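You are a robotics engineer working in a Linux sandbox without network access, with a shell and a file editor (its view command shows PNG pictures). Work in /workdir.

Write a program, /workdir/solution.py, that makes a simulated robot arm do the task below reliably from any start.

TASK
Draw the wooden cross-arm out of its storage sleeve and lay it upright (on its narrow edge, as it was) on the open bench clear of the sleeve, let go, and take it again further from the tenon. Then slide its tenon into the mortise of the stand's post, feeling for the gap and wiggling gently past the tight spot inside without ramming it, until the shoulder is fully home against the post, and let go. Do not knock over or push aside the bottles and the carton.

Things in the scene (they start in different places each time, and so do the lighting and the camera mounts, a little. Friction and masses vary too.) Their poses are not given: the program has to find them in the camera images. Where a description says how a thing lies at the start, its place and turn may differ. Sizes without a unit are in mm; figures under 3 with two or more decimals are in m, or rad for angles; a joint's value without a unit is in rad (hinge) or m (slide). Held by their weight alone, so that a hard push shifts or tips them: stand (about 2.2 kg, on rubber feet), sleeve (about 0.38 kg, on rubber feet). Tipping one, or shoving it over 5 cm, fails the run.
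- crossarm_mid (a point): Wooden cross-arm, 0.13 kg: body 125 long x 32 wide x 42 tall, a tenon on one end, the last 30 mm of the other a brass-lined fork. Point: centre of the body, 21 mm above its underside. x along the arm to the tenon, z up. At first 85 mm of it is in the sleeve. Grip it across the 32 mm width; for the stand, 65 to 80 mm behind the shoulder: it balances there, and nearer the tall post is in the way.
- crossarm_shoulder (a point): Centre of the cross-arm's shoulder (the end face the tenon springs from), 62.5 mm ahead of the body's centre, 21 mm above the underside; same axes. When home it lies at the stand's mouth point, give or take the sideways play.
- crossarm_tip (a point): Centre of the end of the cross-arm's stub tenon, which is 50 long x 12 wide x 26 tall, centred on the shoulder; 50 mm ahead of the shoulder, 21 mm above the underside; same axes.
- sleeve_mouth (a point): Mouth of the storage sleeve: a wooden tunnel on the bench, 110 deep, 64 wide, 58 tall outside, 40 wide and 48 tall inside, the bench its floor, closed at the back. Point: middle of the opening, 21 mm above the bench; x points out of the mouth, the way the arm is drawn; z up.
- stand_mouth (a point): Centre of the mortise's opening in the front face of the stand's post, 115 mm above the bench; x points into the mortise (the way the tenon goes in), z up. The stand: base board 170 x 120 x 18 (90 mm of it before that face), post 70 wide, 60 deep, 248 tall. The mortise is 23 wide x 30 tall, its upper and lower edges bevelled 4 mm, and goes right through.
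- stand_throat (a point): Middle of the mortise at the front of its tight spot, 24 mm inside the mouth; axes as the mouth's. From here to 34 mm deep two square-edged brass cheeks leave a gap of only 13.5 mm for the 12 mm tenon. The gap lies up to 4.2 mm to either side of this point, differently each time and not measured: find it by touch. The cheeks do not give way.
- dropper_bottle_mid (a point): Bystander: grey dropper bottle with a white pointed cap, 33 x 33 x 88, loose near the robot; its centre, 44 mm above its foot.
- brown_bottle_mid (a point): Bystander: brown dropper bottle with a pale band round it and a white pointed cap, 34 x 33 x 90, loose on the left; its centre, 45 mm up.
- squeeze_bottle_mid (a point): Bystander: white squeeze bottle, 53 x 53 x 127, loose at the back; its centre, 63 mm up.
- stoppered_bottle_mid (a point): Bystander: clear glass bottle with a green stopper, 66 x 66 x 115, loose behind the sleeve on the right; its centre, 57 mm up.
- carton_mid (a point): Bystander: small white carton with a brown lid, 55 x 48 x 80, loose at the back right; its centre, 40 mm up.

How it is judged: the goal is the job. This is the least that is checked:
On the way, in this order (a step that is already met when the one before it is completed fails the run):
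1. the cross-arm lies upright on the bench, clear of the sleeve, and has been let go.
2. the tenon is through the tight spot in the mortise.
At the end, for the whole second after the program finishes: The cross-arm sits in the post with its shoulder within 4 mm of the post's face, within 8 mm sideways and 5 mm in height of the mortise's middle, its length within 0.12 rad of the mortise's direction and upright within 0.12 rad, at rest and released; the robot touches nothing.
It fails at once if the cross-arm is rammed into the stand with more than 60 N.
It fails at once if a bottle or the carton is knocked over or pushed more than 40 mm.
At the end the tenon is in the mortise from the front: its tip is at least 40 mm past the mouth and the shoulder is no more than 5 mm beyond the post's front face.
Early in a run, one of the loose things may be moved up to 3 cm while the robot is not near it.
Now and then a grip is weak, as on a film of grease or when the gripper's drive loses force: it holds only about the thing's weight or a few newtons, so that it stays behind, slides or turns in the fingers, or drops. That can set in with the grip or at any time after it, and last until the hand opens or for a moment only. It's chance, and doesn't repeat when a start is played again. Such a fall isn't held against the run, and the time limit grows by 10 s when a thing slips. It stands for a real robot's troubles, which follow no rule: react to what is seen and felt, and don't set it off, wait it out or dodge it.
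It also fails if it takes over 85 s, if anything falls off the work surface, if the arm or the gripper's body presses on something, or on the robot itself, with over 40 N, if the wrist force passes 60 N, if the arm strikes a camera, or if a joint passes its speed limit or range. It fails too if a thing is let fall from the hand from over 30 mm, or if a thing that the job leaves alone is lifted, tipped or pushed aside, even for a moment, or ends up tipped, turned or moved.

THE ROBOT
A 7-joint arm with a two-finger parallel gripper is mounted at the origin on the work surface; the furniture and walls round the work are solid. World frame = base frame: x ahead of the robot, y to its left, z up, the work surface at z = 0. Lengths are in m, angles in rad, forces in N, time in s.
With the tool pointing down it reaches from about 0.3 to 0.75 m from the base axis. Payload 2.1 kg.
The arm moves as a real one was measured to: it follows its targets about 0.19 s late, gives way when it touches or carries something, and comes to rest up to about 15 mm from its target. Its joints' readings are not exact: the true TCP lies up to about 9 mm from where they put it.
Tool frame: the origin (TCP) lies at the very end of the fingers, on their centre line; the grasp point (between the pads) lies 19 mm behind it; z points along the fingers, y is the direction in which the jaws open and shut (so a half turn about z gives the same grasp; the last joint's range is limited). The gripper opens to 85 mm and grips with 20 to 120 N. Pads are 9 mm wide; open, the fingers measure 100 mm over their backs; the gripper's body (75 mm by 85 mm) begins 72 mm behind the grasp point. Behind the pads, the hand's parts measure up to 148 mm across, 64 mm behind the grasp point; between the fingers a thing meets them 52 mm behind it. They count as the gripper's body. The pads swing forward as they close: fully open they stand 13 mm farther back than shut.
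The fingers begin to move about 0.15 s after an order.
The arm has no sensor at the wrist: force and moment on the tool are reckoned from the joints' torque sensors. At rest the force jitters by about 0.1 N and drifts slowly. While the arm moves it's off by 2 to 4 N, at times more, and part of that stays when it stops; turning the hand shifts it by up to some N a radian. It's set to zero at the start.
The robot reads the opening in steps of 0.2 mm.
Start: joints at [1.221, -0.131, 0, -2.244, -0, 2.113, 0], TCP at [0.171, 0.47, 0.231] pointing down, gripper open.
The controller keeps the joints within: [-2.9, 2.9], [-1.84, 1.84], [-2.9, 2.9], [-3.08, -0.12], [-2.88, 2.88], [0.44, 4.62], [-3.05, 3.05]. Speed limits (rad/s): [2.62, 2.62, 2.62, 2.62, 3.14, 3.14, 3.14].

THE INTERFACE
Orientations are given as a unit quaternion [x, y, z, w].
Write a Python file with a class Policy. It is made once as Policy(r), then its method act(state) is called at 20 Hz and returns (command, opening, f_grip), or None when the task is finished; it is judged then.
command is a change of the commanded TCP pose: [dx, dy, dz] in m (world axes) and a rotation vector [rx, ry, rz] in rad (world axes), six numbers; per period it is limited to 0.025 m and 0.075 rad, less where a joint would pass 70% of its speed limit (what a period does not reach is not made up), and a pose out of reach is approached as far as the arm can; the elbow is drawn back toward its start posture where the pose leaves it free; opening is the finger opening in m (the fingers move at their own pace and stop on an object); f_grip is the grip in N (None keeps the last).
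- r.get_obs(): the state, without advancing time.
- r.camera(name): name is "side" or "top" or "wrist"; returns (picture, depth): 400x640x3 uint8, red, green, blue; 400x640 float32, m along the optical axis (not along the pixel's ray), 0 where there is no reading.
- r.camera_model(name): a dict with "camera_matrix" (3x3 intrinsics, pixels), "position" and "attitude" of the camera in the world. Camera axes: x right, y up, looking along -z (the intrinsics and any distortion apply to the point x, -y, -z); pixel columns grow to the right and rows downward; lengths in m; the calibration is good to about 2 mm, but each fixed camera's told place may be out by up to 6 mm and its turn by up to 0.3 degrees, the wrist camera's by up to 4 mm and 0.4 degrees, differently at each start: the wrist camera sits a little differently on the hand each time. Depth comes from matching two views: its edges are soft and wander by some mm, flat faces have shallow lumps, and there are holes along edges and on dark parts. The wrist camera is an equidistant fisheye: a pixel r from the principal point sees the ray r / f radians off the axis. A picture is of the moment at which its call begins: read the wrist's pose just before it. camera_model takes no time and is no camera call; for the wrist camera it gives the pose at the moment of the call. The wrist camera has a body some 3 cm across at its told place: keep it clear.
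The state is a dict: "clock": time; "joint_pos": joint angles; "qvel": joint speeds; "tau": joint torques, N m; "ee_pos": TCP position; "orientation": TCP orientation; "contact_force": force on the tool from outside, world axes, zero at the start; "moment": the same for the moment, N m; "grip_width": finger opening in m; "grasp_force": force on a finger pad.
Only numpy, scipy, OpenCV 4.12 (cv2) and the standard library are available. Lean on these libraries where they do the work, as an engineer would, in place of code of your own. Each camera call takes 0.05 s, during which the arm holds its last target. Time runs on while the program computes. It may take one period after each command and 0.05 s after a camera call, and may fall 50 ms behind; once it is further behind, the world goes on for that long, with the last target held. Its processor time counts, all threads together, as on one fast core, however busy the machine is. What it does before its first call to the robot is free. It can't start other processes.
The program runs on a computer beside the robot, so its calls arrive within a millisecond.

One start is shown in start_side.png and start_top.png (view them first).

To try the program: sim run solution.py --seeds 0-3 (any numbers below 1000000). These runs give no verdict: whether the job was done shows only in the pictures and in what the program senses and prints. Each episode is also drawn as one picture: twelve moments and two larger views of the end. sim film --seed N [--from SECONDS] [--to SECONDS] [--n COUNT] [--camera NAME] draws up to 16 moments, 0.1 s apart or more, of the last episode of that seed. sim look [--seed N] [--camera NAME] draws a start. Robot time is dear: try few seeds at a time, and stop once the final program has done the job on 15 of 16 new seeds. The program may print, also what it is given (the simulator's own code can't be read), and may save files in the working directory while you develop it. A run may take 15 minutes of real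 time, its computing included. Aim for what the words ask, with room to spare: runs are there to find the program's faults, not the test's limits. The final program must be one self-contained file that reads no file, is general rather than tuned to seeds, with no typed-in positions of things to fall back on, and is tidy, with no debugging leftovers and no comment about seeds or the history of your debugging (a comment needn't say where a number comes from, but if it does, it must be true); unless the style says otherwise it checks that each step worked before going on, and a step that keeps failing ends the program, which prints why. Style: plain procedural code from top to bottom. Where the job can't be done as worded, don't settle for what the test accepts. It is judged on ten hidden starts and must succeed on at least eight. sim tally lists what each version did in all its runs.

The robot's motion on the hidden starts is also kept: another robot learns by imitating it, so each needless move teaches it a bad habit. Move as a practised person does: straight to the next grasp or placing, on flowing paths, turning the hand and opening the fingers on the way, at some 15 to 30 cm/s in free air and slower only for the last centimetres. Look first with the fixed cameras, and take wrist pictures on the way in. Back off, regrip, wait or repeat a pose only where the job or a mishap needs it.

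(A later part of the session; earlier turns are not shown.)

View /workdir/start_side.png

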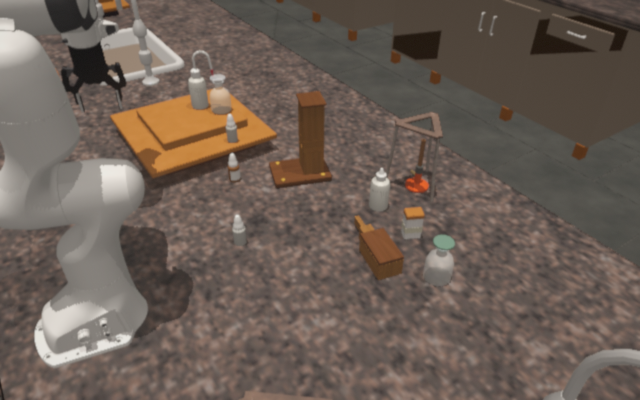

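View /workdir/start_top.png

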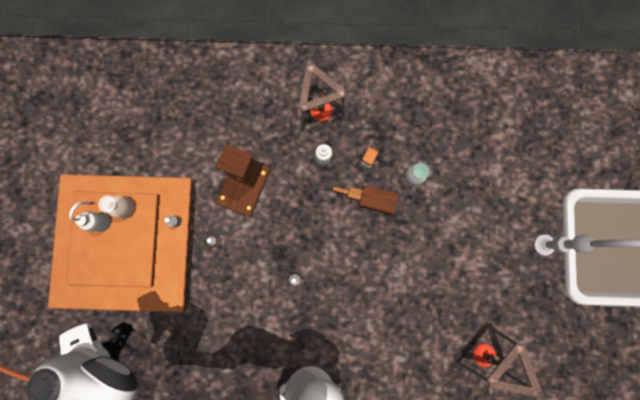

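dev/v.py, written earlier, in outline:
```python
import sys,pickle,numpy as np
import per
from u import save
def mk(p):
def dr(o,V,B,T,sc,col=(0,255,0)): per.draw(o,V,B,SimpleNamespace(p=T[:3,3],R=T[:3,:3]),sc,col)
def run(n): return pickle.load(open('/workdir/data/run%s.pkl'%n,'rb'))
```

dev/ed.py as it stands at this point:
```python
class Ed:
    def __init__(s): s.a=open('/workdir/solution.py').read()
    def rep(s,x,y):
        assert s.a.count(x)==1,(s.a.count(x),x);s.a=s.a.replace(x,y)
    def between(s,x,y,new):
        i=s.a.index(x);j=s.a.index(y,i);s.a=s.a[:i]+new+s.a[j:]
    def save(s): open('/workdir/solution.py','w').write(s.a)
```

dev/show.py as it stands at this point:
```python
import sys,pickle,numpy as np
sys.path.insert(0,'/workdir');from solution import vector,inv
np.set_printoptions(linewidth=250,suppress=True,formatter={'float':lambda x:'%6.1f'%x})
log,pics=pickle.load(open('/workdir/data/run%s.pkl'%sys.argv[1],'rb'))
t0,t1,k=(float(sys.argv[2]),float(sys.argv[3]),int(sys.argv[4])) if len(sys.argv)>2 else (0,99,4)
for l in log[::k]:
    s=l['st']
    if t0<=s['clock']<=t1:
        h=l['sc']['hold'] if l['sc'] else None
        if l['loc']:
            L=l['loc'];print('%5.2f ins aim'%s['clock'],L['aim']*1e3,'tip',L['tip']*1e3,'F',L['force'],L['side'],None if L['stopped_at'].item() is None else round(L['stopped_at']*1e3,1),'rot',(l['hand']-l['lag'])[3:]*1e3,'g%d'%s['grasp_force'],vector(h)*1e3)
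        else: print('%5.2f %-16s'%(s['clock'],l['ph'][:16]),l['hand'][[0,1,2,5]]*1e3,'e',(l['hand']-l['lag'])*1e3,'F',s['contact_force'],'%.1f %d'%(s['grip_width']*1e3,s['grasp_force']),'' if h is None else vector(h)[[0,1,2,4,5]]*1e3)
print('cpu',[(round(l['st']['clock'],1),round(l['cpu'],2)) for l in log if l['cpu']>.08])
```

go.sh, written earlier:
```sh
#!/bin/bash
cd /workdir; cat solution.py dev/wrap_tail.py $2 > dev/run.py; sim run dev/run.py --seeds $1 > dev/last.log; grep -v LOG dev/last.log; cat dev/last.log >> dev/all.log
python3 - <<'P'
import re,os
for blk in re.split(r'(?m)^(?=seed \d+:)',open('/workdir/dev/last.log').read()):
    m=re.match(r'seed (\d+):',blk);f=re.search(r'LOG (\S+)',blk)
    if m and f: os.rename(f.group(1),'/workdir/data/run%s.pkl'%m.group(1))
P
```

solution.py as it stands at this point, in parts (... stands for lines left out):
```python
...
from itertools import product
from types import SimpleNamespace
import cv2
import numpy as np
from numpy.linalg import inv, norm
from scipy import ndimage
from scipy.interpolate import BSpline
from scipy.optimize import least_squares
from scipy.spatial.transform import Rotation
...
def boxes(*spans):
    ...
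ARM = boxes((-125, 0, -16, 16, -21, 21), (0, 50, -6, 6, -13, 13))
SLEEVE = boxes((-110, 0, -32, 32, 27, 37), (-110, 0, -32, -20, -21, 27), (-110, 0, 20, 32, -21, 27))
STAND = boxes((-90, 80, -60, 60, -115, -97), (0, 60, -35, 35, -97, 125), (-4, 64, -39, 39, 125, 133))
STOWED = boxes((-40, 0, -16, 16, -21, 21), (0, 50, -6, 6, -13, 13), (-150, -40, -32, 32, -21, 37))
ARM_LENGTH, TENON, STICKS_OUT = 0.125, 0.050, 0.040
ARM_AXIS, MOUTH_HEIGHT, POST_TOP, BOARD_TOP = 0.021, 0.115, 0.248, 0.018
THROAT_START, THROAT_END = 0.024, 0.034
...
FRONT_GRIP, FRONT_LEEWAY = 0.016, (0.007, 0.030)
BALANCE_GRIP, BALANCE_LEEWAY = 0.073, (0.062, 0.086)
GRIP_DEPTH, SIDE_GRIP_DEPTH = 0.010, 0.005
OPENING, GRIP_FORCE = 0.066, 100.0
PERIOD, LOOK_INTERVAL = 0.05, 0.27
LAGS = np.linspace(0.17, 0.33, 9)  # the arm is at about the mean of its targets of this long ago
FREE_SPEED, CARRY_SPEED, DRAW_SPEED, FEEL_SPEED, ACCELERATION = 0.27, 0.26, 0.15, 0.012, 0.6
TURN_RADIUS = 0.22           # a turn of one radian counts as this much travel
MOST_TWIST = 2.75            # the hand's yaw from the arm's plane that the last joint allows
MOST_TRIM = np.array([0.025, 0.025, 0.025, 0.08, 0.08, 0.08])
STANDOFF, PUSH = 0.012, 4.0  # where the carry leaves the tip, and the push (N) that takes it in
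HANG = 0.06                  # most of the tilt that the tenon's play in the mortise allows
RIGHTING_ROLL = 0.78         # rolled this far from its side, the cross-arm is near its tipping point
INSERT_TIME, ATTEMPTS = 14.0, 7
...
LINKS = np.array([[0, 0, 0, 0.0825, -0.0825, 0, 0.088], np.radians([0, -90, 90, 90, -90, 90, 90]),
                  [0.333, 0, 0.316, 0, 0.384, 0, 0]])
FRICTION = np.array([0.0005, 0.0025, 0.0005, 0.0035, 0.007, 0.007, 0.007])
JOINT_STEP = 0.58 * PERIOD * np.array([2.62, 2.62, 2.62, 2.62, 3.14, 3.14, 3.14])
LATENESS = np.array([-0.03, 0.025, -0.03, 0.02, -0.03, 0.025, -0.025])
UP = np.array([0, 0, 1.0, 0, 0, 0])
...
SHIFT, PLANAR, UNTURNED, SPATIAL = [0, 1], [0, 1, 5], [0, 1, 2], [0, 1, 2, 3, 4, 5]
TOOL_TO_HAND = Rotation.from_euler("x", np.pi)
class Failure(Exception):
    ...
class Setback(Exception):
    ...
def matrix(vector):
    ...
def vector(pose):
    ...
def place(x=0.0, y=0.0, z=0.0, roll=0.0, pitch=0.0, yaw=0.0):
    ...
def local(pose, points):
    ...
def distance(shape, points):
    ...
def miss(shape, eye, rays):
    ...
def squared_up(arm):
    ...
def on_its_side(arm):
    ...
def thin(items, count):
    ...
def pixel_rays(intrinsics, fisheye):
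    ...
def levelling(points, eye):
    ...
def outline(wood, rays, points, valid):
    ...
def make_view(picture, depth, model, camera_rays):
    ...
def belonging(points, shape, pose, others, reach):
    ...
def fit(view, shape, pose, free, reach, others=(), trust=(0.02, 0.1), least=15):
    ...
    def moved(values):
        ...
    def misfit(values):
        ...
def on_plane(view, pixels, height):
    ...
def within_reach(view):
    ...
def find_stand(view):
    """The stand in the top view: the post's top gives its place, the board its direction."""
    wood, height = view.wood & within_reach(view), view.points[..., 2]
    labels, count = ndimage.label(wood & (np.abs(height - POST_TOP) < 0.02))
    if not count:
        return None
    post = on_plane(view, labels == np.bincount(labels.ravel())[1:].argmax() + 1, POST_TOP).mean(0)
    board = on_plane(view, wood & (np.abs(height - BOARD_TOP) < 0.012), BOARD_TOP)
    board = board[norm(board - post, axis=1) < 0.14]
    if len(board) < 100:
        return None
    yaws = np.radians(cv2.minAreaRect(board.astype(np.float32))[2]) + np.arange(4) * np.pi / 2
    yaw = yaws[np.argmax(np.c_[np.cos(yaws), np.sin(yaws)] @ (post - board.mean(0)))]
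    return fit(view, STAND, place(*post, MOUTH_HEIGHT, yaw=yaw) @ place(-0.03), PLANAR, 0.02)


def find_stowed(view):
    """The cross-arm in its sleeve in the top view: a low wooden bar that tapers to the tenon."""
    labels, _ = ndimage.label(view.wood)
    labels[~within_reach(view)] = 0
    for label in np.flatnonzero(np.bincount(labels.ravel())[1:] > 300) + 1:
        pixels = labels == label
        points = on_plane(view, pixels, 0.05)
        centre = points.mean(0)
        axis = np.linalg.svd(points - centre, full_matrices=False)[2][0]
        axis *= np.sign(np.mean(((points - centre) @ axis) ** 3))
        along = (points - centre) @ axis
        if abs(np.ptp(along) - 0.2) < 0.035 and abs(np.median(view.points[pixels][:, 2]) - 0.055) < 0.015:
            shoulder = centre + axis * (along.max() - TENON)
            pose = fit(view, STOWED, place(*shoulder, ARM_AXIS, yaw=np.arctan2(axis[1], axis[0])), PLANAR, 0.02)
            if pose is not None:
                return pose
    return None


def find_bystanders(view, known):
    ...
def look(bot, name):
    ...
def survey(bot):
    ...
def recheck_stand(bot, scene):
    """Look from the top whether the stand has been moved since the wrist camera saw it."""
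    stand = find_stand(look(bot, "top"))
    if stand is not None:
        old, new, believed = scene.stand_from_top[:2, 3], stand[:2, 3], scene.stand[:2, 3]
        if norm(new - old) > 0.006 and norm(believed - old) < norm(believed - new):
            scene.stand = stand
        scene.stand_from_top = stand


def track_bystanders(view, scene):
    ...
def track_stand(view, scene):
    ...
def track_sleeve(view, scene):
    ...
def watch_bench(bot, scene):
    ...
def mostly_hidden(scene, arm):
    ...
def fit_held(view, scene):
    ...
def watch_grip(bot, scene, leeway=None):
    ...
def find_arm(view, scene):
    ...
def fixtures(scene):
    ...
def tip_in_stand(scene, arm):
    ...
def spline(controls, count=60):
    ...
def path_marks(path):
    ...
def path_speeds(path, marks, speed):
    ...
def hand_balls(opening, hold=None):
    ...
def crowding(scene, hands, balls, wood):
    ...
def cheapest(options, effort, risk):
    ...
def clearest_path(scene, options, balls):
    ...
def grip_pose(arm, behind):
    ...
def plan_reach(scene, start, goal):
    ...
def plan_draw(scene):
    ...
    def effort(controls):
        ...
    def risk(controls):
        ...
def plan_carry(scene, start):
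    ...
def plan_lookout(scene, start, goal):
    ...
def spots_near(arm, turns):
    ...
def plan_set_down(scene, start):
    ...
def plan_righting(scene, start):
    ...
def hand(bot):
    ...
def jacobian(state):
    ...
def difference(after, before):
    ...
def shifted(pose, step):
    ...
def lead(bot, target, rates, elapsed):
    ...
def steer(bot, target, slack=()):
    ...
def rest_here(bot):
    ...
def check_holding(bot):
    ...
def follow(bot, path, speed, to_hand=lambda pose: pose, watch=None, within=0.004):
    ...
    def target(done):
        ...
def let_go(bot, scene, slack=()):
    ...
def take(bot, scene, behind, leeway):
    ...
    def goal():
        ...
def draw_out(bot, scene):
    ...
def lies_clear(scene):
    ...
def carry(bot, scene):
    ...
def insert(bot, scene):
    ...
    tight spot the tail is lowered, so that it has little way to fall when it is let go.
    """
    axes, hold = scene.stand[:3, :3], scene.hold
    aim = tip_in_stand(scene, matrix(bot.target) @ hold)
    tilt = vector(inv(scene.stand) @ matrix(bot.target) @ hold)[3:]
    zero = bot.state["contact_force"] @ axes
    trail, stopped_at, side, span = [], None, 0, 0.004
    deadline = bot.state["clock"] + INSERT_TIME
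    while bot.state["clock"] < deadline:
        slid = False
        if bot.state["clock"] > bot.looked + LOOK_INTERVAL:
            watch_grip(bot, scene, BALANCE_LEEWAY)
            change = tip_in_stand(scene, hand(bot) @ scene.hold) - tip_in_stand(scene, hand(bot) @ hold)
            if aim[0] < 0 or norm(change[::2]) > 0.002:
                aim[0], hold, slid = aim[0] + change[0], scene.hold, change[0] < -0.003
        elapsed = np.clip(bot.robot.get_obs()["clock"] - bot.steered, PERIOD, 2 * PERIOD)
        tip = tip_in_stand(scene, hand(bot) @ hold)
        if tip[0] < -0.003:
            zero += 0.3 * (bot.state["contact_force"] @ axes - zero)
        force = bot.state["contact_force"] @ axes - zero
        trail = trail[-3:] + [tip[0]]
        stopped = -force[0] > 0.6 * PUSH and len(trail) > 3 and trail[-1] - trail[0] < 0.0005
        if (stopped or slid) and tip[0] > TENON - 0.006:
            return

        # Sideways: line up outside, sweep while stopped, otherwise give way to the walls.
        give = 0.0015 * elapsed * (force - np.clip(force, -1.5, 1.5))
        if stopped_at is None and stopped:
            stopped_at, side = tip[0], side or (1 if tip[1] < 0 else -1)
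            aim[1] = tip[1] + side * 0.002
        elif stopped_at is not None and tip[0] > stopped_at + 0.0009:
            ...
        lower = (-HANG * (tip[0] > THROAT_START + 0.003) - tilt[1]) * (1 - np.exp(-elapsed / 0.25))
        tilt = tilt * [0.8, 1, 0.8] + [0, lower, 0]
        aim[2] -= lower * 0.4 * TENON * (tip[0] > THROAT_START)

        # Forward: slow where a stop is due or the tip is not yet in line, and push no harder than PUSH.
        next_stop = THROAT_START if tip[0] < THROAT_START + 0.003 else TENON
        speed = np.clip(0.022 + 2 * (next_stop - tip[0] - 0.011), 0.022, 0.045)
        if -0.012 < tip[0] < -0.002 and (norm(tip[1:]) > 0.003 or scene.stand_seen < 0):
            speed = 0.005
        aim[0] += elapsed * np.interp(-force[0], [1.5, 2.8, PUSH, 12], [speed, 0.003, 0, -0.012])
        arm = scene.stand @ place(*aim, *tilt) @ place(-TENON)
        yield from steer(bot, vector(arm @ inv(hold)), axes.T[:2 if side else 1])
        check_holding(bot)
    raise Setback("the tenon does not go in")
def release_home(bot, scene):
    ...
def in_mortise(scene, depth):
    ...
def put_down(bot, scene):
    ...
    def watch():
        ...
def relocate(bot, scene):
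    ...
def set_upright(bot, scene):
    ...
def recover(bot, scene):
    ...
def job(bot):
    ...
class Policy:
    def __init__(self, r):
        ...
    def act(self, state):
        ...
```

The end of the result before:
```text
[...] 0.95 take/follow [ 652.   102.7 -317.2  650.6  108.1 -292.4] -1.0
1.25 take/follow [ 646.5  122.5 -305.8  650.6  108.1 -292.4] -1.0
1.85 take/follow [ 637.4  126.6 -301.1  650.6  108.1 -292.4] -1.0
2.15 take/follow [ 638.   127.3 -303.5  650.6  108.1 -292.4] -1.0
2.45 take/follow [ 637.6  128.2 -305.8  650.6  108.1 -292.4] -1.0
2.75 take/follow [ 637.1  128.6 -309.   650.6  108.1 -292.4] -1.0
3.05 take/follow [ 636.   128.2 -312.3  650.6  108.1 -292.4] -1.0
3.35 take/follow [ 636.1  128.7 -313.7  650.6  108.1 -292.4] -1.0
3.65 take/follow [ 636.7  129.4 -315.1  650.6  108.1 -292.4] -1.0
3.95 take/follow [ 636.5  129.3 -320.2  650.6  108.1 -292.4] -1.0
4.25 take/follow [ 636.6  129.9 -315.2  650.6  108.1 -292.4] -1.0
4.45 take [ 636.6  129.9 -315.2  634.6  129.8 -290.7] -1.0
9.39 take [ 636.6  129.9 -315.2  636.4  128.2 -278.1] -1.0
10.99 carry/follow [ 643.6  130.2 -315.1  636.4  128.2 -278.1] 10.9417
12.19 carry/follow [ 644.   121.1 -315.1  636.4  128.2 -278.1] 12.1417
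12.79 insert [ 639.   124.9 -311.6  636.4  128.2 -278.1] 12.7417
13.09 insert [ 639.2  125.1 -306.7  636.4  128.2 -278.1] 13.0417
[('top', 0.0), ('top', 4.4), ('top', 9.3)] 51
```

```bash
cd /workdir/dev && python3 v.py 1011 10.3 13.5; cp ../pics/o.png ../pics/o2.png; cat > t2.py <<'P'
from v import *
import glob,re
ims=[]
for n in list(range(16))+[1011]:
    try: log,pics=run(n)
    except Exception as e: continue
    out=[]
    for p in pics:
        if p[0]=='top':
            V=mk(p);s=find_stand(V);out.append('%.1f %s'%(V.t,None if s is None else f(s)[[0,1,5]]))
            if n==1011:
                o=cv2.resize(V.im,None,fx=3,fy=3);dr(o,V,STAND,s,3,(255,0,255));ims.append(o[300:900,600:1200])
    print(n,out[:4],'final',f(log[-1]['sc']['stand'])[[0,1,5]])
save('o.png',np.hstack(ims))
P
python3 t2.py
```

View /workdir/pics/o.png

View /workdir/pics/o2.png

```text
0 ['0.0 [ 690.4  105.7 -331.4]', '4.4 [ 692.    84.8 -327.4]', '6.7 [ 691.6   86.  -332. ]', '9.5 [ 689.3   84.4 -329.5]'] final [ 693.4   83.3 -352. ]
1 ['0.0 [644.1 199.9 311.8]', '5.0 [666.8 190.4 310.4]', '8.4 [667.6 190.3 312.2]', '13.2 [665.  190.3 311.9]'] final [672.7 182.5 299.7]
2 ['0.0 [ 680.7  106.5 -283.2]', '4.3 [ 694.2  117.8 -274.8]', '7.8 [ 692.9  118.1 -275.6]', '11.4 [ 695.4  117.6 -272.1]'] final [ 699.   113.4 -302.1]
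3 ['5.0 [677.6 175.8  54.6]', '8.6 [677.2 174.9  58.1]', '13.2 [678.7 175.5  57.7]', '21.3 None'] final [679.7 170.   43.5]
4 ['5.0 [ 668.7   95.1 -296.2]', '8.2 [ 667.3   94.  -295.4]', '12.9 [ 666.8   93.7 -293.3]', '20.9 [ 669.    94.6 -295.4]'] final [ 673.8   90.3 -300.1]
5 ['0.0 [ 611.8  112.4 -150.2]', '5.0 [ 587.4  128.  -152.1]', '9.5 [ 587.7  125.5 -152.2]', '13.4 [ 588.2  126.7 -149.1]'] final [ 587.5  121.4 -168. ]
6 ['4.5 [608.4 222.1 -88.8]', '7.9 [608.9 220.6 -78. ]', '15.2 [609.2 221.5 -88.4]'] final [ 619.1  215.  -119.7]
7 ['0.0 [ 678.2  135.5 -193. ]', '4.0 [ 663.8  127.6 -190.3]', '7.4 [ 663.6  128.7 -182. ]'] final [ 673.2  125.1 -201.7]
8 ['0.0 [626.1 204.  197. ]', '4.5 [639.5 203.7 200.9]', '7.3 [640.5 206.7 200.7]', '13.6 [641.1 205.3 198.3]'] final [645.  202.  188.2]
9 ['0.0 [607.3 211.4 192.3]', '4.3 [626.6 219.3 202.6]', '8.8 [624.4 218.9 199. ]'] final [624.2 215.9 178.8]
10 ['0.0 [ 648.9   41.8 -235.2]', '4.4 [ 655.9   22.4 -241.3]', '8.1 [ 653.7   19.3 -231.5]'] final [ 659.8   21.7 -259.6]
11 ['0.0 [ 608.3  278.4 -331.9]', '4.5 [ 601.7  302.5 -325.5]', '7.7 [ 602.4  305.5 -330. ]'] final [ 613.6  297.4 -343.6]
12 ['0.0 [ 583.4  171.5 -228.8]', '4.5 [ 570.8  182.1 -217.4]', '7.3 [ 570.   182.1 -233.6]', '11.8 [ 568.6  183.4 -208.6]'] final [ 578.   178.4 -239. ]
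13 ['0.0 [ 587.6  265.8 -175.7]', '4.1 [ 583.1  238.4 -167.8]', '7.3 [ 584.3  237.  -169.9]'] final [ 588.6  232.4 -184.2]
14 ['0.0 [601.6  84.5 259.9]', '4.5 [621.4  79.8 265.2]', '9.2 [621.5  78.7 282.4]'] final [628.   71.4 239.8]
15 ['0.0 [ 631.6  118.  -307.9]', '4.5 [ 650.6  135.1 -317.4]', '8.3 [ 651.   133.3 -303.6]'] final [ 651.4  125.3 -331.4]
1011 ['0.0 [ 650.6  108.1 -292.4]', '4.4 [ 634.6  129.8 -290.7]', '9.3 [ 636.4  128.2 -281.4]'] final [ 639.2  125.1 -306.7]
```

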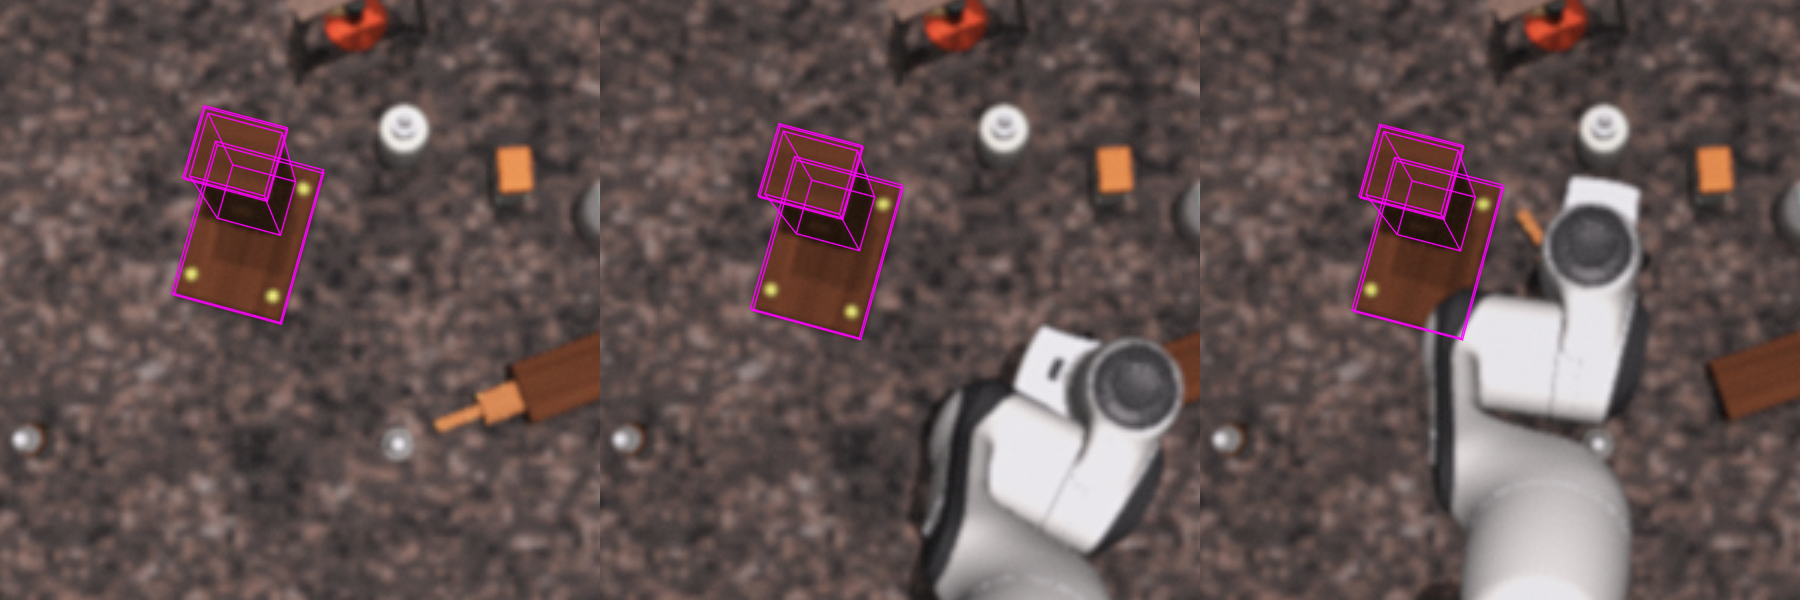

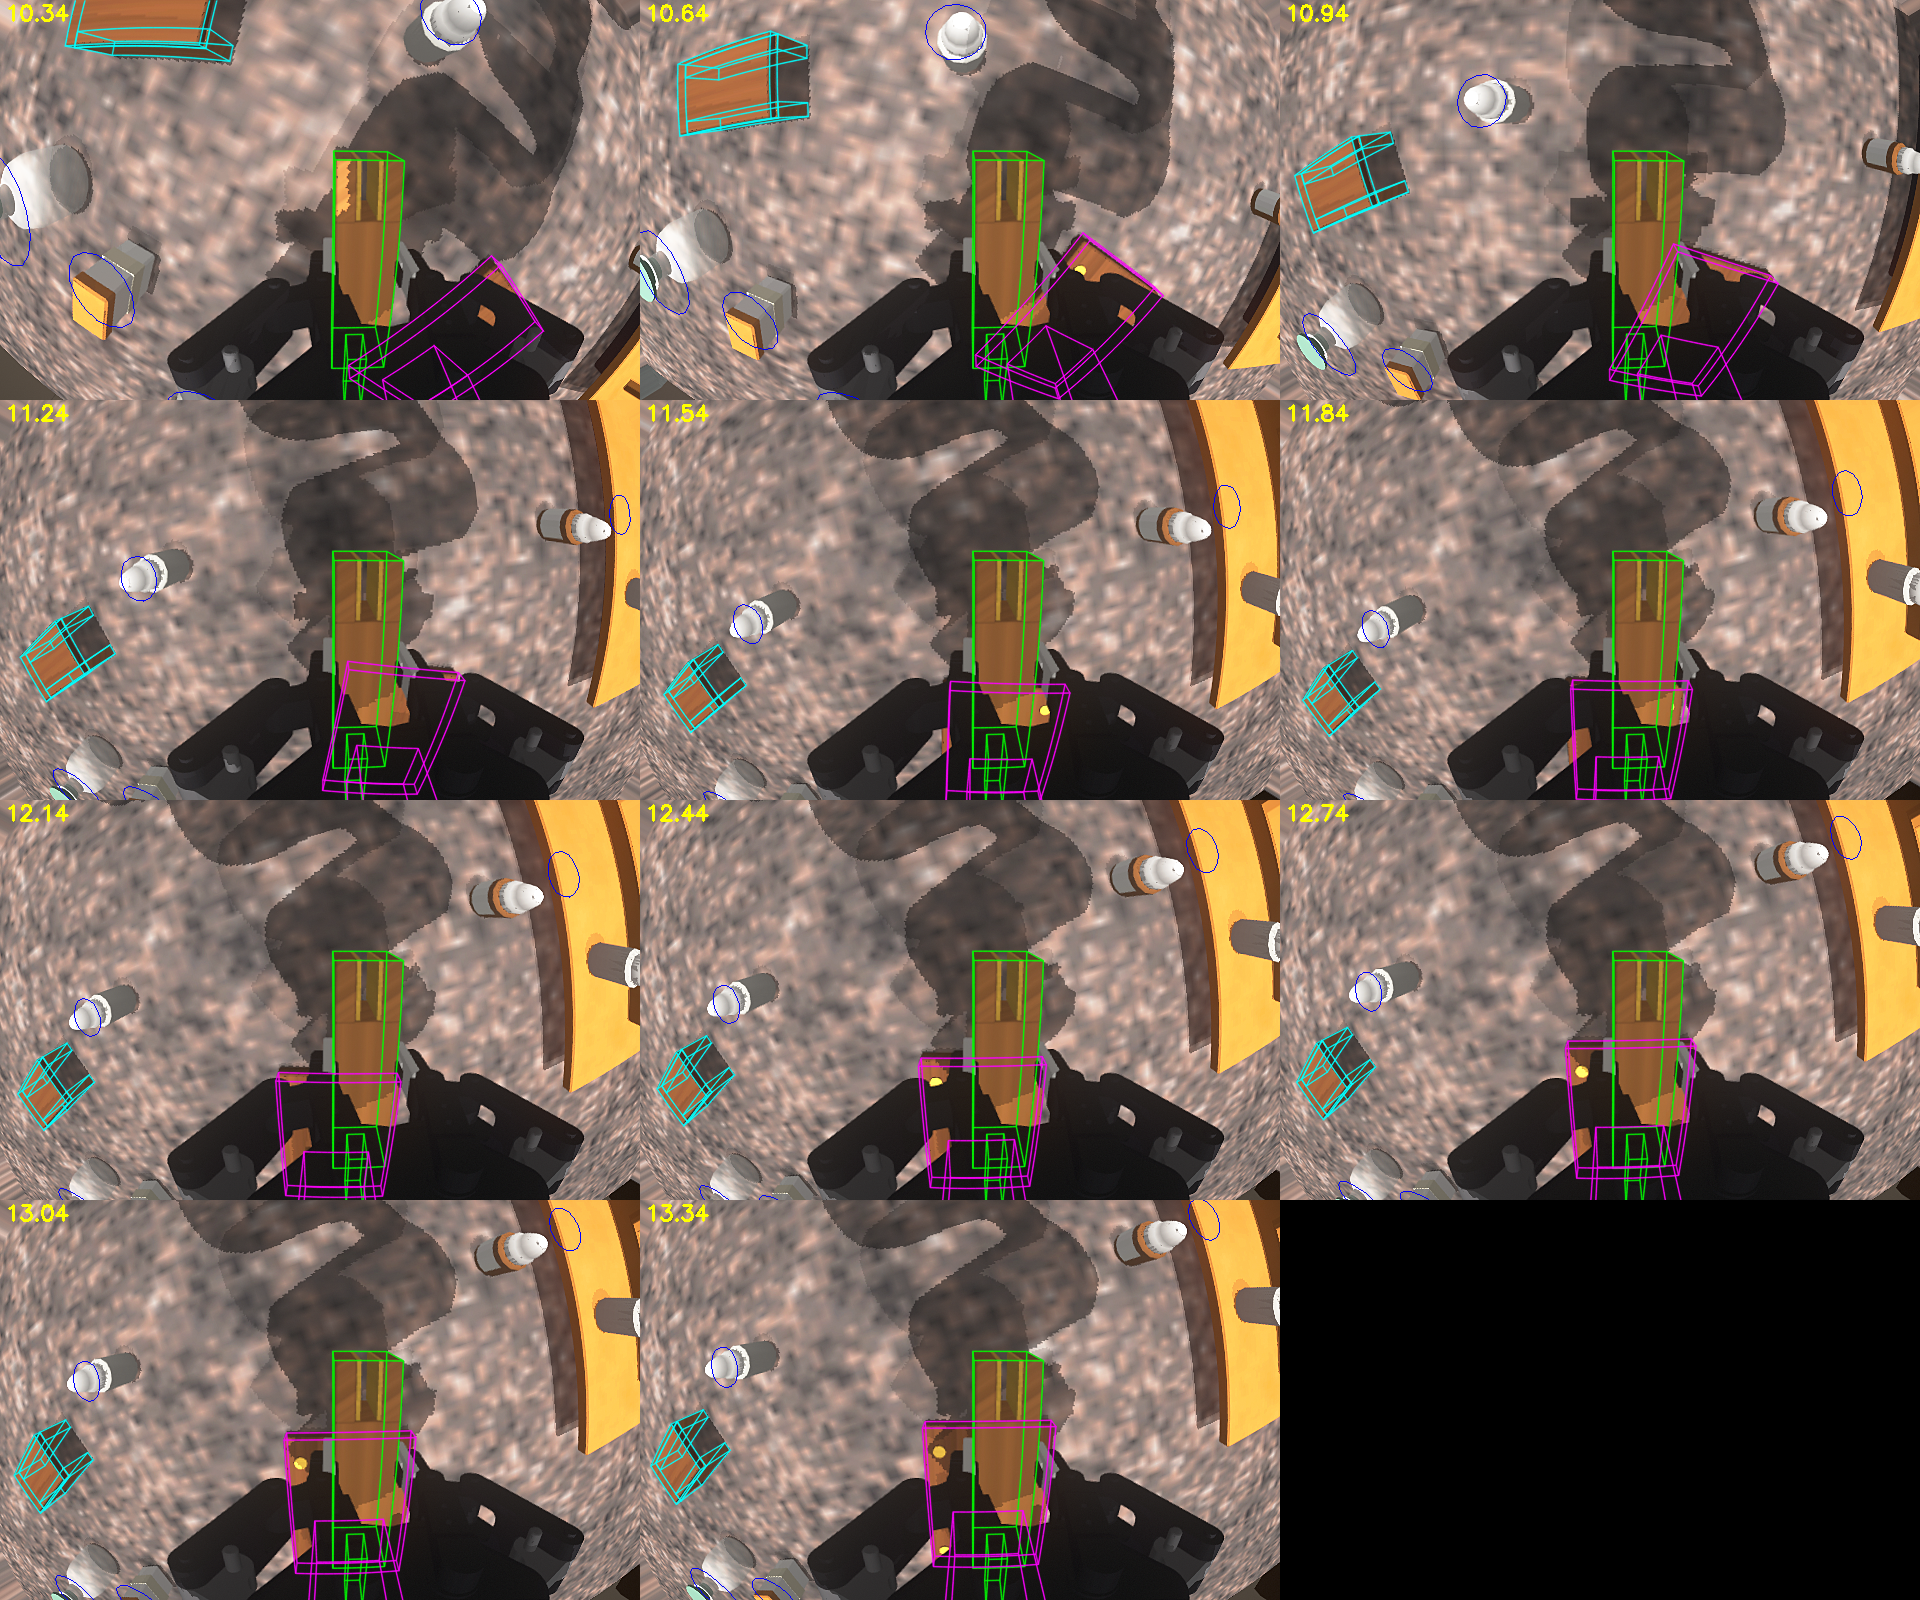

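```bash
cd /workdir/dev && cat > t3.py <<'P'
from v import *
import solution as S,time,pickle,os
if not os.path.exists('/workdir/data/tops.pkl'):
    T=[]
    for n in list(range(16))+[1011]:
        log,pics=run(n)
        for p in [p for p in pics if p[0]=='top'][:3]:
            s=find_stand(mk(p))
            if s is not None:T.append((n,p,s))
    pickle.dump(T,open('/workdir/data/tops.pkl','wb'))
T=pickle.load(open('/workdir/data/tops.pkl','rb'))
rng=np.random.default_rng(0);res=[];tt=0;clean=[]
for n,p,s in T:
    V=mk(p);name,o,m,(a,b)=p;dep=cv2.imdecode(b,-1).astype('f4')/2e4
    r=S.find_stand(V);clean.append(np.full(3,np.nan) if r is None else f(inv(s)@r)[[0,1,5]])
    for k in range(40 if n==1011 else 8):
        im=V.im.copy();d=dep.copy()
        an=rng.uniform(1.2,5.1);R=rng.uniform(.09,.16)
        c=per.project(V,(s@[R*np.cos(an)-.02,R*np.sin(an),-.097,1])[None,:3])[0].astype(int)
        rad=int(rng.uniform(20,45));cv2.circle(im,tuple(map(int,c)),rad,(220,220,220),-1);cv2.circle(d,tuple(map(int,c)),rad,float(V.eye[2]-.4),-1)
        W=make_view(im,d,m,RAY['top']);t=time.process_time();r=S.find_stand(W);tt+=time.process_time()-t
        res.append(np.full(3,np.nan) if r is None else f(inv(s)@r)[[0,1,5]])
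for nm,r in(('clean',np.array(clean)),('occluded',np.array(res))):
    ok=~np.isnan(r[:,0]);e=np.hypot(r[ok,0],r[ok,1]);y=abs(r[ok,2])
    print(nm,len(r),'none',(~ok).sum(),'pos>4',(e>4).sum(),'pos>6',(e>6).sum(),'yaw>50',(y>50).sum(),'max',e.max().round(1),y.max().round(0))
print('ms',tt/len(res)*1e3)
P
python3 t3.py
python3 - <<'P'
import sys;sys.path.insert(0,'/workdir/dev')
from v import *
for n in list(range(16))+[1011]:
    log,pics=run(n);p=None;o=[]
    for l in log:
        s=l['sc']
        if s and s['stand_seen']!=p:
            p=s['stand_seen']
            if p>0:o.append(round(local(s['stand'],(s['arm']@place(.05))[:3,3])[0]*1e3))
    print(n,o)
P
```

```text
clean 51 none 0 pos>4 0 pos>6 0 yaw>50 0 max 0.0 0.0
occluded 504 none 10 pos>4 66 pos>6 66 yaw>50 66 max 43.4 1641.0
ms 14.057435748015896
0 [-60, -47, -39, -24, -11, 2]
1 [-40, -21, -8, 6]
2 [-81, -45, -43, -45, -38, -25, -12, 0]
3 [-36, -37, -25, -11, 0, 10]
4 [8, -38, -34, -22, -9, 4]
5 [-14, -39, -38, -24, -13, 1]
6 [-12, -53, -38, -25, -16, -3, -9, -8, -11, -43, -63, -56, -37, -20, -10, 3]
7 [-106, -77, -58, -49, -40, -24, -11, 3]
8 [-47, -47, -35, -23, -15, -50, -50, -42, -41, -45, -28, -13, -1, 6]
9 [-58, -48, -28, -12, -2]
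10 [-87, -62, -46, -43, -33, -18, -5, 8]
11 [-59, -76, -44, -21, -14, -2]
12 [-49, -40, -24, -15, -3]
13 [-43, -39, -20, -7, 6]
14 [3, -21, -41, -41, -26, -12, 3]
15 [-47, -43, -27, -17, -6, 9]
1011 [2, -45, -9, -1]
```

```bash
cd /workdir/dev && python3 - <<'P'
from ed import Ed
e=Ed()
e.rep('''    """The stand in the top view: the post's top gives its place, the board its direction."""''','''    """The stand in the top view: the post's top gives its place, the board its direction.

    The robot may hide some of it, so the direction is the one that covers most of the board that is seen.
    """''')
e.between('    yaws = np.radians(cv2.minAreaRect','def find_stowed','''    board = np.c_[thin(board, 200), np.full(len(thin(board, 200)), BOARD_TOP)]
    guesses = matrix([[*post, MOUTH_HEIGHT, 0, 0, yaw] for yaw in np.radians(range(0, 360, 5))]) @ place(-0.03)
    guess = min(guesses, key=lambda pose: distance(STAND, local(pose, board)).clip(0, 0.01).mean())
    stand = fit(view, STAND, guess, PLANAR, 0.02)
    return stand if stand is not None and np.mean(distance(STAND, local(stand, board)) < 0.004) > 0.9 else None


''')
e.save()
P
python3 t3.py
```

```text
clean 51 none 0 pos>4 0 pos>6 0 yaw>50 0 max 0.1 7.0
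occluded 504 none 6 pos>4 25 pos>6 25 yaw>50 25 max 61.2 3138.0
ms 18.314819101190505
```

```bash
cd /workdir/dev && cat > t4.py <<'P'
src=open('t3.py').read().split("for nm,r in")[0].replace("        res.append(","        A.append(area(W,s));res.append(").replace("r=S.find_stand(V);","C.append(area(V,s));r=S.find_stand(V);")
A=[];C=[]
def area(V,s):
    wood,h=V.wood&within_reach(V),V.points[...,2]
    b=on_plane(V,wood&(abs(h-BOARD_TOP)<.012),BOARD_TOP);b=b[norm(b-(s@place(.03))[:2,3],axis=1)<.14]
    return cv2.contourArea(cv2.convexHull(b.astype('f4')))/(.17*.12) if len(b)>3 else 0
exec(src)
r=np.array(res);A=np.array(A);np.set_printoptions(precision=2)
bad=abs(r[:,2])>50
print('clean',np.sort(C));print('bad',np.sort(A[bad]));print('good',np.percentile(A[~bad],[0,5,25,50]))
P
python3 t4.py
```

```text
clean [0.68 0.76 0.77 0.78 0.78 0.78 0.78 0.79 0.8  0.8  0.8  0.8  0.8  0.8  0.8  0.8  0.81 0.81 0.81 0.81 0.81 0.81 0.81 0.81 0.81 0.81 0.81 0.81 0.81 0.81 0.81 0.82 0.82 0.82 0.82 0.83 0.83 0.84 0.84 0.84 0.85 0.85 0.85 0.87 0.9  1.03 1.03 1.06 1.13
 1.18 1.18]
bad [0.06 0.09 0.1  0.1  0.14 0.2  0.21 0.22 0.23 0.29 0.31 0.33 0.36 0.36 0.36 0.38 0.41 0.45 0.54 0.55 0.55 0.57 0.6  0.64 0.66]
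good [0.06 0.28 0.53 0.68]
```

```bash
cd /workdir/dev && python3 - <<'P'
from ed import Ed
e=Ed()
e.rep('''    """The stand in the top view: the post's top gives its place, the board its direction.

    The robot may hide some of it, so the direction is the one that covers most of the board that is seen.
    """''','''    """The stand in the top view: the post's top gives its place, the board its direction."""''')
e.between('    board = np.c_[thin(board, 200)','def find_stowed','''    board = thin(np.c_[board, np.full(len(board), BOARD_TOP)], 200)
    guesses = matrix([[*post, MOUTH_HEIGHT, 0, 0, yaw] for yaw in np.radians(range(0, 360, 5))]) @ place(-0.03)
    guess = min(guesses, key=lambda pose: distance(STAND, local(pose, board)).clip(0, 0.01).mean())
    return fit(view, STAND, guess, PLANAR, 0.02)


''')
e.rep('''    """Look from the top whether the stand has been moved since the wrist camera saw it."""
    stand = find_stand(look(bot, "top"))
    if stand is not None:
''','''    """Look from the top whether the stand has been shifted since the wrist camera saw it.

    A fit that shows it turned is not believed: that happens when the robot hides part of the board.
    """
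    stand = find_stand(look(bot, "top"))
    if stand is not None and abs(vector(inv(scene.stand_from_top) @ stand)[5]) < 0.05:
''')
e.rep('''    deadline = bot.state["clock"] + INSERT_TIME
    while bot.state["clock"] < deadline:
''','''    began, confirmed = bot.state["clock"], in_mortise(scene, 0)
    while bot.state["clock"] < began + INSERT_TIME:
''')
e.rep('''        if (stopped or slid) and tip[0] > TENON - 0.006:
            return
''','''        confirmed = confirmed or scene.stand_seen > began - LOOK_INTERVAL
        if not confirmed and (stopped or tip[0] > 0.008):
            scene.stand = scene.stand_from_top
            raise Setback("the wrist camera does not show the stand where it should be")
        if (stopped or slid) and tip[0] > TENON - 0.006:
            return
''')
e.rep('(norm(tip[1:]) > 0.003 or scene.stand_seen < 0)','(norm(tip[1:]) > 0.003 or not confirmed)')
e.save()
s=open('t3.py').read().replace("ok=~np.isnan(r[:,0]);","ok=abs(r[:,2])<50;");open('t3.py','w').write(s)
P
python3 t3.py; sed -n '/^def insert/,/^def release_home/p' ../solution.py
```

```text
clean 51 none 0 pos>4 0 pos>6 0 yaw>50 0 max 0.1 7.0
occluded 504 none 31 pos>4 0 pos>6 0 yaw>50 0 max 3.9 31.0
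ms 17.09200418055559
def insert(bot, scene):
    """Slide the tenon in under a light push, feeling sideways whenever it is stopped.

    Everything is in the stand's frame; aim is where the tenon's tip is being sent. Past the
    tight spot the tail is lowered, so that it has little way to fall when it is let go.
    """
    axes, hold = scene.stand[:3, :3], scene.hold
    aim = tip_in_stand(scene, matrix(bot.target) @ hold)
    tilt = vector(inv(scene.stand) @ matrix(bot.target) @ hold)[3:]
    zero = bot.state["contact_force"] @ axes
    trail, stopped_at, side, span = [], None, 0, 0.004
    began, confirmed = bot.state["clock"], in_mortise(scene, 0)
    while bot.state["clock"] < began + INSERT_TIME:
        slid = False
        if bot.state["clock"] > bot.looked + LOOK_INTERVAL:
            watch_grip(bot, scene, BALANCE_LEEWAY)
            change = tip_in_stand(scene, hand(bot) @ scene.hold) - tip_in_stand(scene, hand(bot) @ hold)
            if aim[0] < 0 or norm(change[::2]) > 0.002:
                aim[0], hold, slid = aim[0] + change[0], scene.hold, change[0] < -0.003
        elapsed = np.clip(bot.robot.get_obs()["clock"] - bot.steered, PERIOD, 2 * PERIOD)
        tip = tip_in_stand(scene, hand(bot) @ hold)
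        if tip[0] < -0.003:
            zero += 0.3 * (bot.state["contact_force"] @ axes - zero)
        force = bot.state["contact_force"] @ axes - zero
        trail = trail[-3:] + [tip[0]]
        stopped = -force[0] > 0.6 * PUSH and len(trail) > 3 and trail[-1] - trail[0] < 0.0005
        confirmed = confirmed or scene.stand_seen > began - LOOK_INTERVAL
        if not confirmed and (stopped or tip[0] > 0.008):
            scene.stand = scene.stand_from_top
            raise Setback("the wrist camera does not show the stand where it should be")
        if (stopped or slid) and tip[0] > TENON - 0.006:
            return

        # Sideways: line up outside, sweep while stopped, otherwise give way to the walls.
        give = 0.0015 * elapsed * (force - np.clip(force, -1.5, 1.5))
        if stopped_at is None and stopped:
            stopped_at, side = tip[0], side or (1 if tip[1] < 0 else -1)
            aim[1] = tip[1] + side * 0.002
        elif stopped_at is not None and tip[0] > stopped_at + 0.0009:
            stopped_at, aim[1] = None, tip[1]
        elif stopped_at is not None:
            aim[1] += side * FEEL_SPEED * elapsed
            if side * tip[1] > span or side * (aim[1] - tip[1]) > 0.014 or -side * force[1] > 5:
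                side, span = -side, min(span + 0.001, 0.008)
                aim[1] = tip[1] + side * 0.002
        elif tip[0] < -0.002:
            aim[1:] *= np.exp(-elapsed / 0.1)
        else:
            aim[1] += give[1]
        aim[2] += give[2]
        lower = (-HANG * (tip[0] > THROAT_START + 0.003) - tilt[1]) * (1 - np.exp(-elapsed / 0.25))
        tilt = tilt * [0.8, 1, 0.8] + [0, lower, 0]
        aim[2] -= lower * 0.4 * TENON * (tip[0] > THROAT_START)

        # Forward: slow where a stop is due or the tip is not yet in line, and push no harder than PUSH.
        next_stop = THROAT_START if tip[0] < THROAT_START + 0.003 else TENON
        speed = np.clip(0.022 + 2 * (next_stop - tip[0] - 0.011), 0.022, 0.045)
        if -0.012 < tip[0] < -0.002 and (norm(tip[1:]) > 0.003 or not confirmed):
            speed = 0.005
        aim[0] += elapsed * np.interp(-force[0], [1.5, 2.8, PUSH, 12], [speed, 0.003, 0, -0.012])
        arm = scene.stand @ place(*aim, *tilt) @ place(-TENON)
        yield from steer(bot, vector(arm @ inv(hold)), axes.T[:2 if side else 1])
        check_holding(bot)
    raise Setback("the tenon does not go in")


def release_home(bot, scene):
```

```bash
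cd /workdir/dev && python3 - <<'P'
from ed import Ed
e=Ed()
e.rep('''            scene.stand = scene.stand_from_top
            raise''','''            raise''')
e.rep('''        if norm(new - old) > 0.006 and norm(believed - old) < norm(believed - new):
''','''        unnoticed = norm(new - old) > 0.006 and norm(believed - old) < norm(believed - new)
        if unnoticed or norm(believed - new) > 0.025:
''')
e.save()
P
cat > blind.py <<'P'

_wg,_rc,_B=watch_grip,recover,[True]
def watch_grip(bot,scene,leeway=None):
    _wg(bot,scene,leeway)
    if _B[0]: scene.stand_seen=-1.0
def recover(bot,scene):
    _B[0]=False
    yield from _rc(bot,scene)
P
./go.sh 1011 dev/blind.py; python3 show.py 1011 12.5 19 4
```

```text
seed 1011: ran (30.93 s, 2.13 s of it while the program computed)
  peaks (forces smoothed over 0.04 s; joint_speed as a share of its limit): {'wrist_N': 9.79, 'joint_speed': 0.43}
  printed:
    14.2 s: the wrist camera does not show the stand where it should be
    18.8 s: the fingers have lost the cross-arm
    home: shoulder 2.8 mm from the post, hanging by 0.103 rad
    take@0.1 draw_out@4.9 take@8.3 carry@9.8 insert@12.5 recover@14.2 take@17.7 carry@18.3 recover@18.9 take@19.6 carry@21.4 insert@22.9 release_home@26.5 @27.6
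    weak ['18.5-18.9 carry/follow 1N'] rms [ 3.5  3.1  2.7  8.5 10.5  8.5] minz 5.4 entry [[-1.8 -0.4 -0. ]] tip [48.3 -1.8  1.9] Fmax [6.7 4.3 2.3]
    sleeve moved [  0.5  -4.6 -30.6] descent lateral 4.5
seed 1011 drawn, picture: /workdir/pics/film_80_1011.png
1 run
12.58 ins aim [  -6.7   -0.0   -0.0] tip [ -18.5    0.3   -0.6] F [  -0.1   -0.1    0.1] 0 None rot [  -3.0    0.5   -7.5] g99 [  72.0    0.5   10.7   15.1   -4.1    7.6]
12.83 ins aim [  -1.5   -0.0   -0.0] tip [  -7.6   -2.1    0.2] F [  -0.0   -0.2    0.6] 0 None rot [  -3.0   -0.6   -6.9] g99 [  71.9    0.6   10.7   18.0   -1.9    9.5]
13.08 ins aim [  -0.3   -0.0   -0.0] tip [  -4.8   -0.7   -0.1] F [  -0.4    0.0    0.2] 0 None rot [  -1.8    1.8   -1.4] g98 [  71.9    0.6   11.0   18.0   -6.0    9.6]
13.28 ins aim [   0.7   -0.0   -0.0] tip [  -4.4   -0.2    0.1] F [   0.1   -0.1   -0.0] 0 None rot [  -1.5    1.7   -1.9] g98 [  71.9    0.6   11.0   18.0   -6.0    9.6]
13.53 ins aim [   1.9   -0.0   -0.0] tip [  -3.2   -0.1    0.3] F [   0.1    0.0   -0.3] 0 None rot [  -1.4   -1.8   -1.7] g98 [  71.9    0.5   10.7   18.0   -3.1    8.2]
13.78 ins aim [   7.2   -0.0   -0.0] tip [  -1.4   -0.4   -0.1] F [   0.7   -0.0   -0.4] 0 None rot [  -1.6   -1.0   -1.0] g98 [  71.9    0.5   10.9   19.7   -4.8    8.6]
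14.03 ins aim [  18.2   -0.0   -0.0] tip [   3.7   -0.1    0.6] F [   1.3    0.1   -0.7] 0 None rot [  -1.6   -1.5   -0.7] g98 [  71.9    0.5   11.2   16.9   -9.6    7.6]
14.28 recover/recover/ [ 536.1  157.2  104.8 -314.7] e [  -2.2    0.3    0.4   -1.6   -2.2   -1.0] F [   1.1   -0.3   -1.3] 29.2 98 [  71.9    0.2   11.0   -7.2    4.6]
14.53 recover/recover/ [ 536.3  156.3  102.9 -314.9] e [   1.6   -1.6   -1.6   -3.5    0.7   -1.3] F [   1.4   -1.2   -0.6] 29.2 99 [  71.9    0.0   11.1   -7.4    3.5]
14.73 recover/recover/ [ 530.9  158.8  102.9 -308.0] e [   9.0   -3.2   -1.5   -4.9    3.9    5.6] F [   1.3   -1.4    0.2] 29.2 99 [  71.9    0.0   11.1   -7.4    3.5]
14.98 recover/recover/ [ 519.2  161.0  102.6 -304.0] e [   1.7   -1.7   -1.8   -8.9   11.2    9.6] F [   1.3   -1.1   -0.2] 29.2 99 [  71.9    0.3   11.1   -7.7    6.5]
15.23 recover/recover/ [ 482.8  160.7  100.2 -305.7] e [  -1.8   -2.0   -3.5  -13.0   18.0    7.9] F [   0.3   -0.3   -2.5] 29.2 99 [  71.8    0.5   11.0   -6.9    8.1]
15.48 recover/recover/ [ 432.4  161.5   96.4 -304.4] e [  -2.8   -1.2   -2.0  -14.8   16.4    9.2] F [  -0.4   -0.9   -1.2] 29.2 99 [  71.9    0.2   10.7   -2.7    5.0]
15.73 recover/recover/ [ 401.9  159.8   84.4 -304.6] e [  -3.4   -2.9   -2.0  -14.6   11.9    9.0] F [  -1.0   -1.7   -0.0] 29.2 99 [  71.8    0.1   11.0   -6.9    4.5]
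15.93 recover/recover/ [ 395.6  158.5   72.9 -306.1] e [  -4.0   -4.2    0.1  -11.2    9.1    7.5] F [  -0.9   -2.1   -0.6] 29.2 99 [  71.8    0.1   11.0   -6.9    4.5]
16.18 recover/recover/ [ 396.4  159.3   57.8 -308.6] e [  -3.3   -3.4    1.8   -7.1    6.1    5.1] F [  -0.1   -0.9   -0.7] 29.2 99 [  71.8    0.1   11.1   -8.0    3.7]
16.43 recover/recover/ [ 396.9  160.2   39.7 -311.0] e [  -2.8   -2.5    1.0   -5.3    7.3    2.6] F [  -0.1   -0.8   -0.8] 29.2 99 [  71.8    0.2   10.9   -5.8    4.9]
16.68 recover/recover/ [ 397.0  161.1   23.1 -312.8] e [  -2.6   -1.6    0.7   -3.2    6.6    0.8] F [  -0.4   -0.8   -0.8] 29.2 99 [  71.8    0.1   11.3   -9.4    3.8]
16.93 recover/recover/ [ 396.0  161.4   12.8 -312.9] e [  -3.6   -1.3    1.8   -3.7    8.1    0.7] F [  -0.2   -0.6   -1.3] 29.2 99 [  71.9    0.3   10.7   -3.3    5.6]
17.13 recover/recover/ [ 396.7  162.0   12.7 -312.7] e [  -3.0   -0.7    2.3   -2.0    6.0    0.9] F [  -0.1   -0.5   -0.9] 29.2 99 
17.33 recover/recover/ [ 398.0  162.8   13.3 -312.7] e [  -1.6    0.1    2.7    0.6    2.6    0.9] F [  -0.4   -0.1    0.2] 50.0 0 
17.73 take/follow      [ 399.2  163.4   13.8 -312.9] e [  -0.4    0.7    3.2    1.9   -0.4    0.8] F [  -0.1   -0.1    0.3] 66.0 0 
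17.98 take             [ 402.1  164.8   13.9 -312.7] e [   3.9    1.8    3.2    6.1   -9.7   -0.3] F [  -0.2    0.1    0.8] 66.0 0 
18.18 take             [ 400.2  164.0   12.7 -312.7] e [   4.0    0.9    1.9   -3.9   -4.6   -1.9] F [   0.0   -0.4    0.3] 37.5 0 
18.43 carry/follow     [ 400.3  164.0   13.1 -312.7] e [   4.0    0.8    2.3   -3.0   -6.3   -1.8] F [   0.2   -0.4    0.4] 28.9 99 [  69.6   -0.3    7.0    7.4   -3.9]
18.68 carry/follow     [ 401.4  163.7   24.4 -313.0] e [   4.2    0.4   -3.6   -6.5   -5.0   -2.3] F [  -0.5   -0.8   -2.0] 31.9 2 [  69.5   -0.0    5.8    0.6    0.7]
18.93 recover/recover/ [ 418.3  167.7   74.7 -316.2] e [   9.6    2.8    4.0   -0.0  -17.3   -5.3] F [  -0.6   -0.9   -0.2] 0.6 0 
cpu [(0.1, 0.08), (4.9, 0.14), (14.7, 0.1), (18.9, 0.09), (19.6, 0.09)]
```

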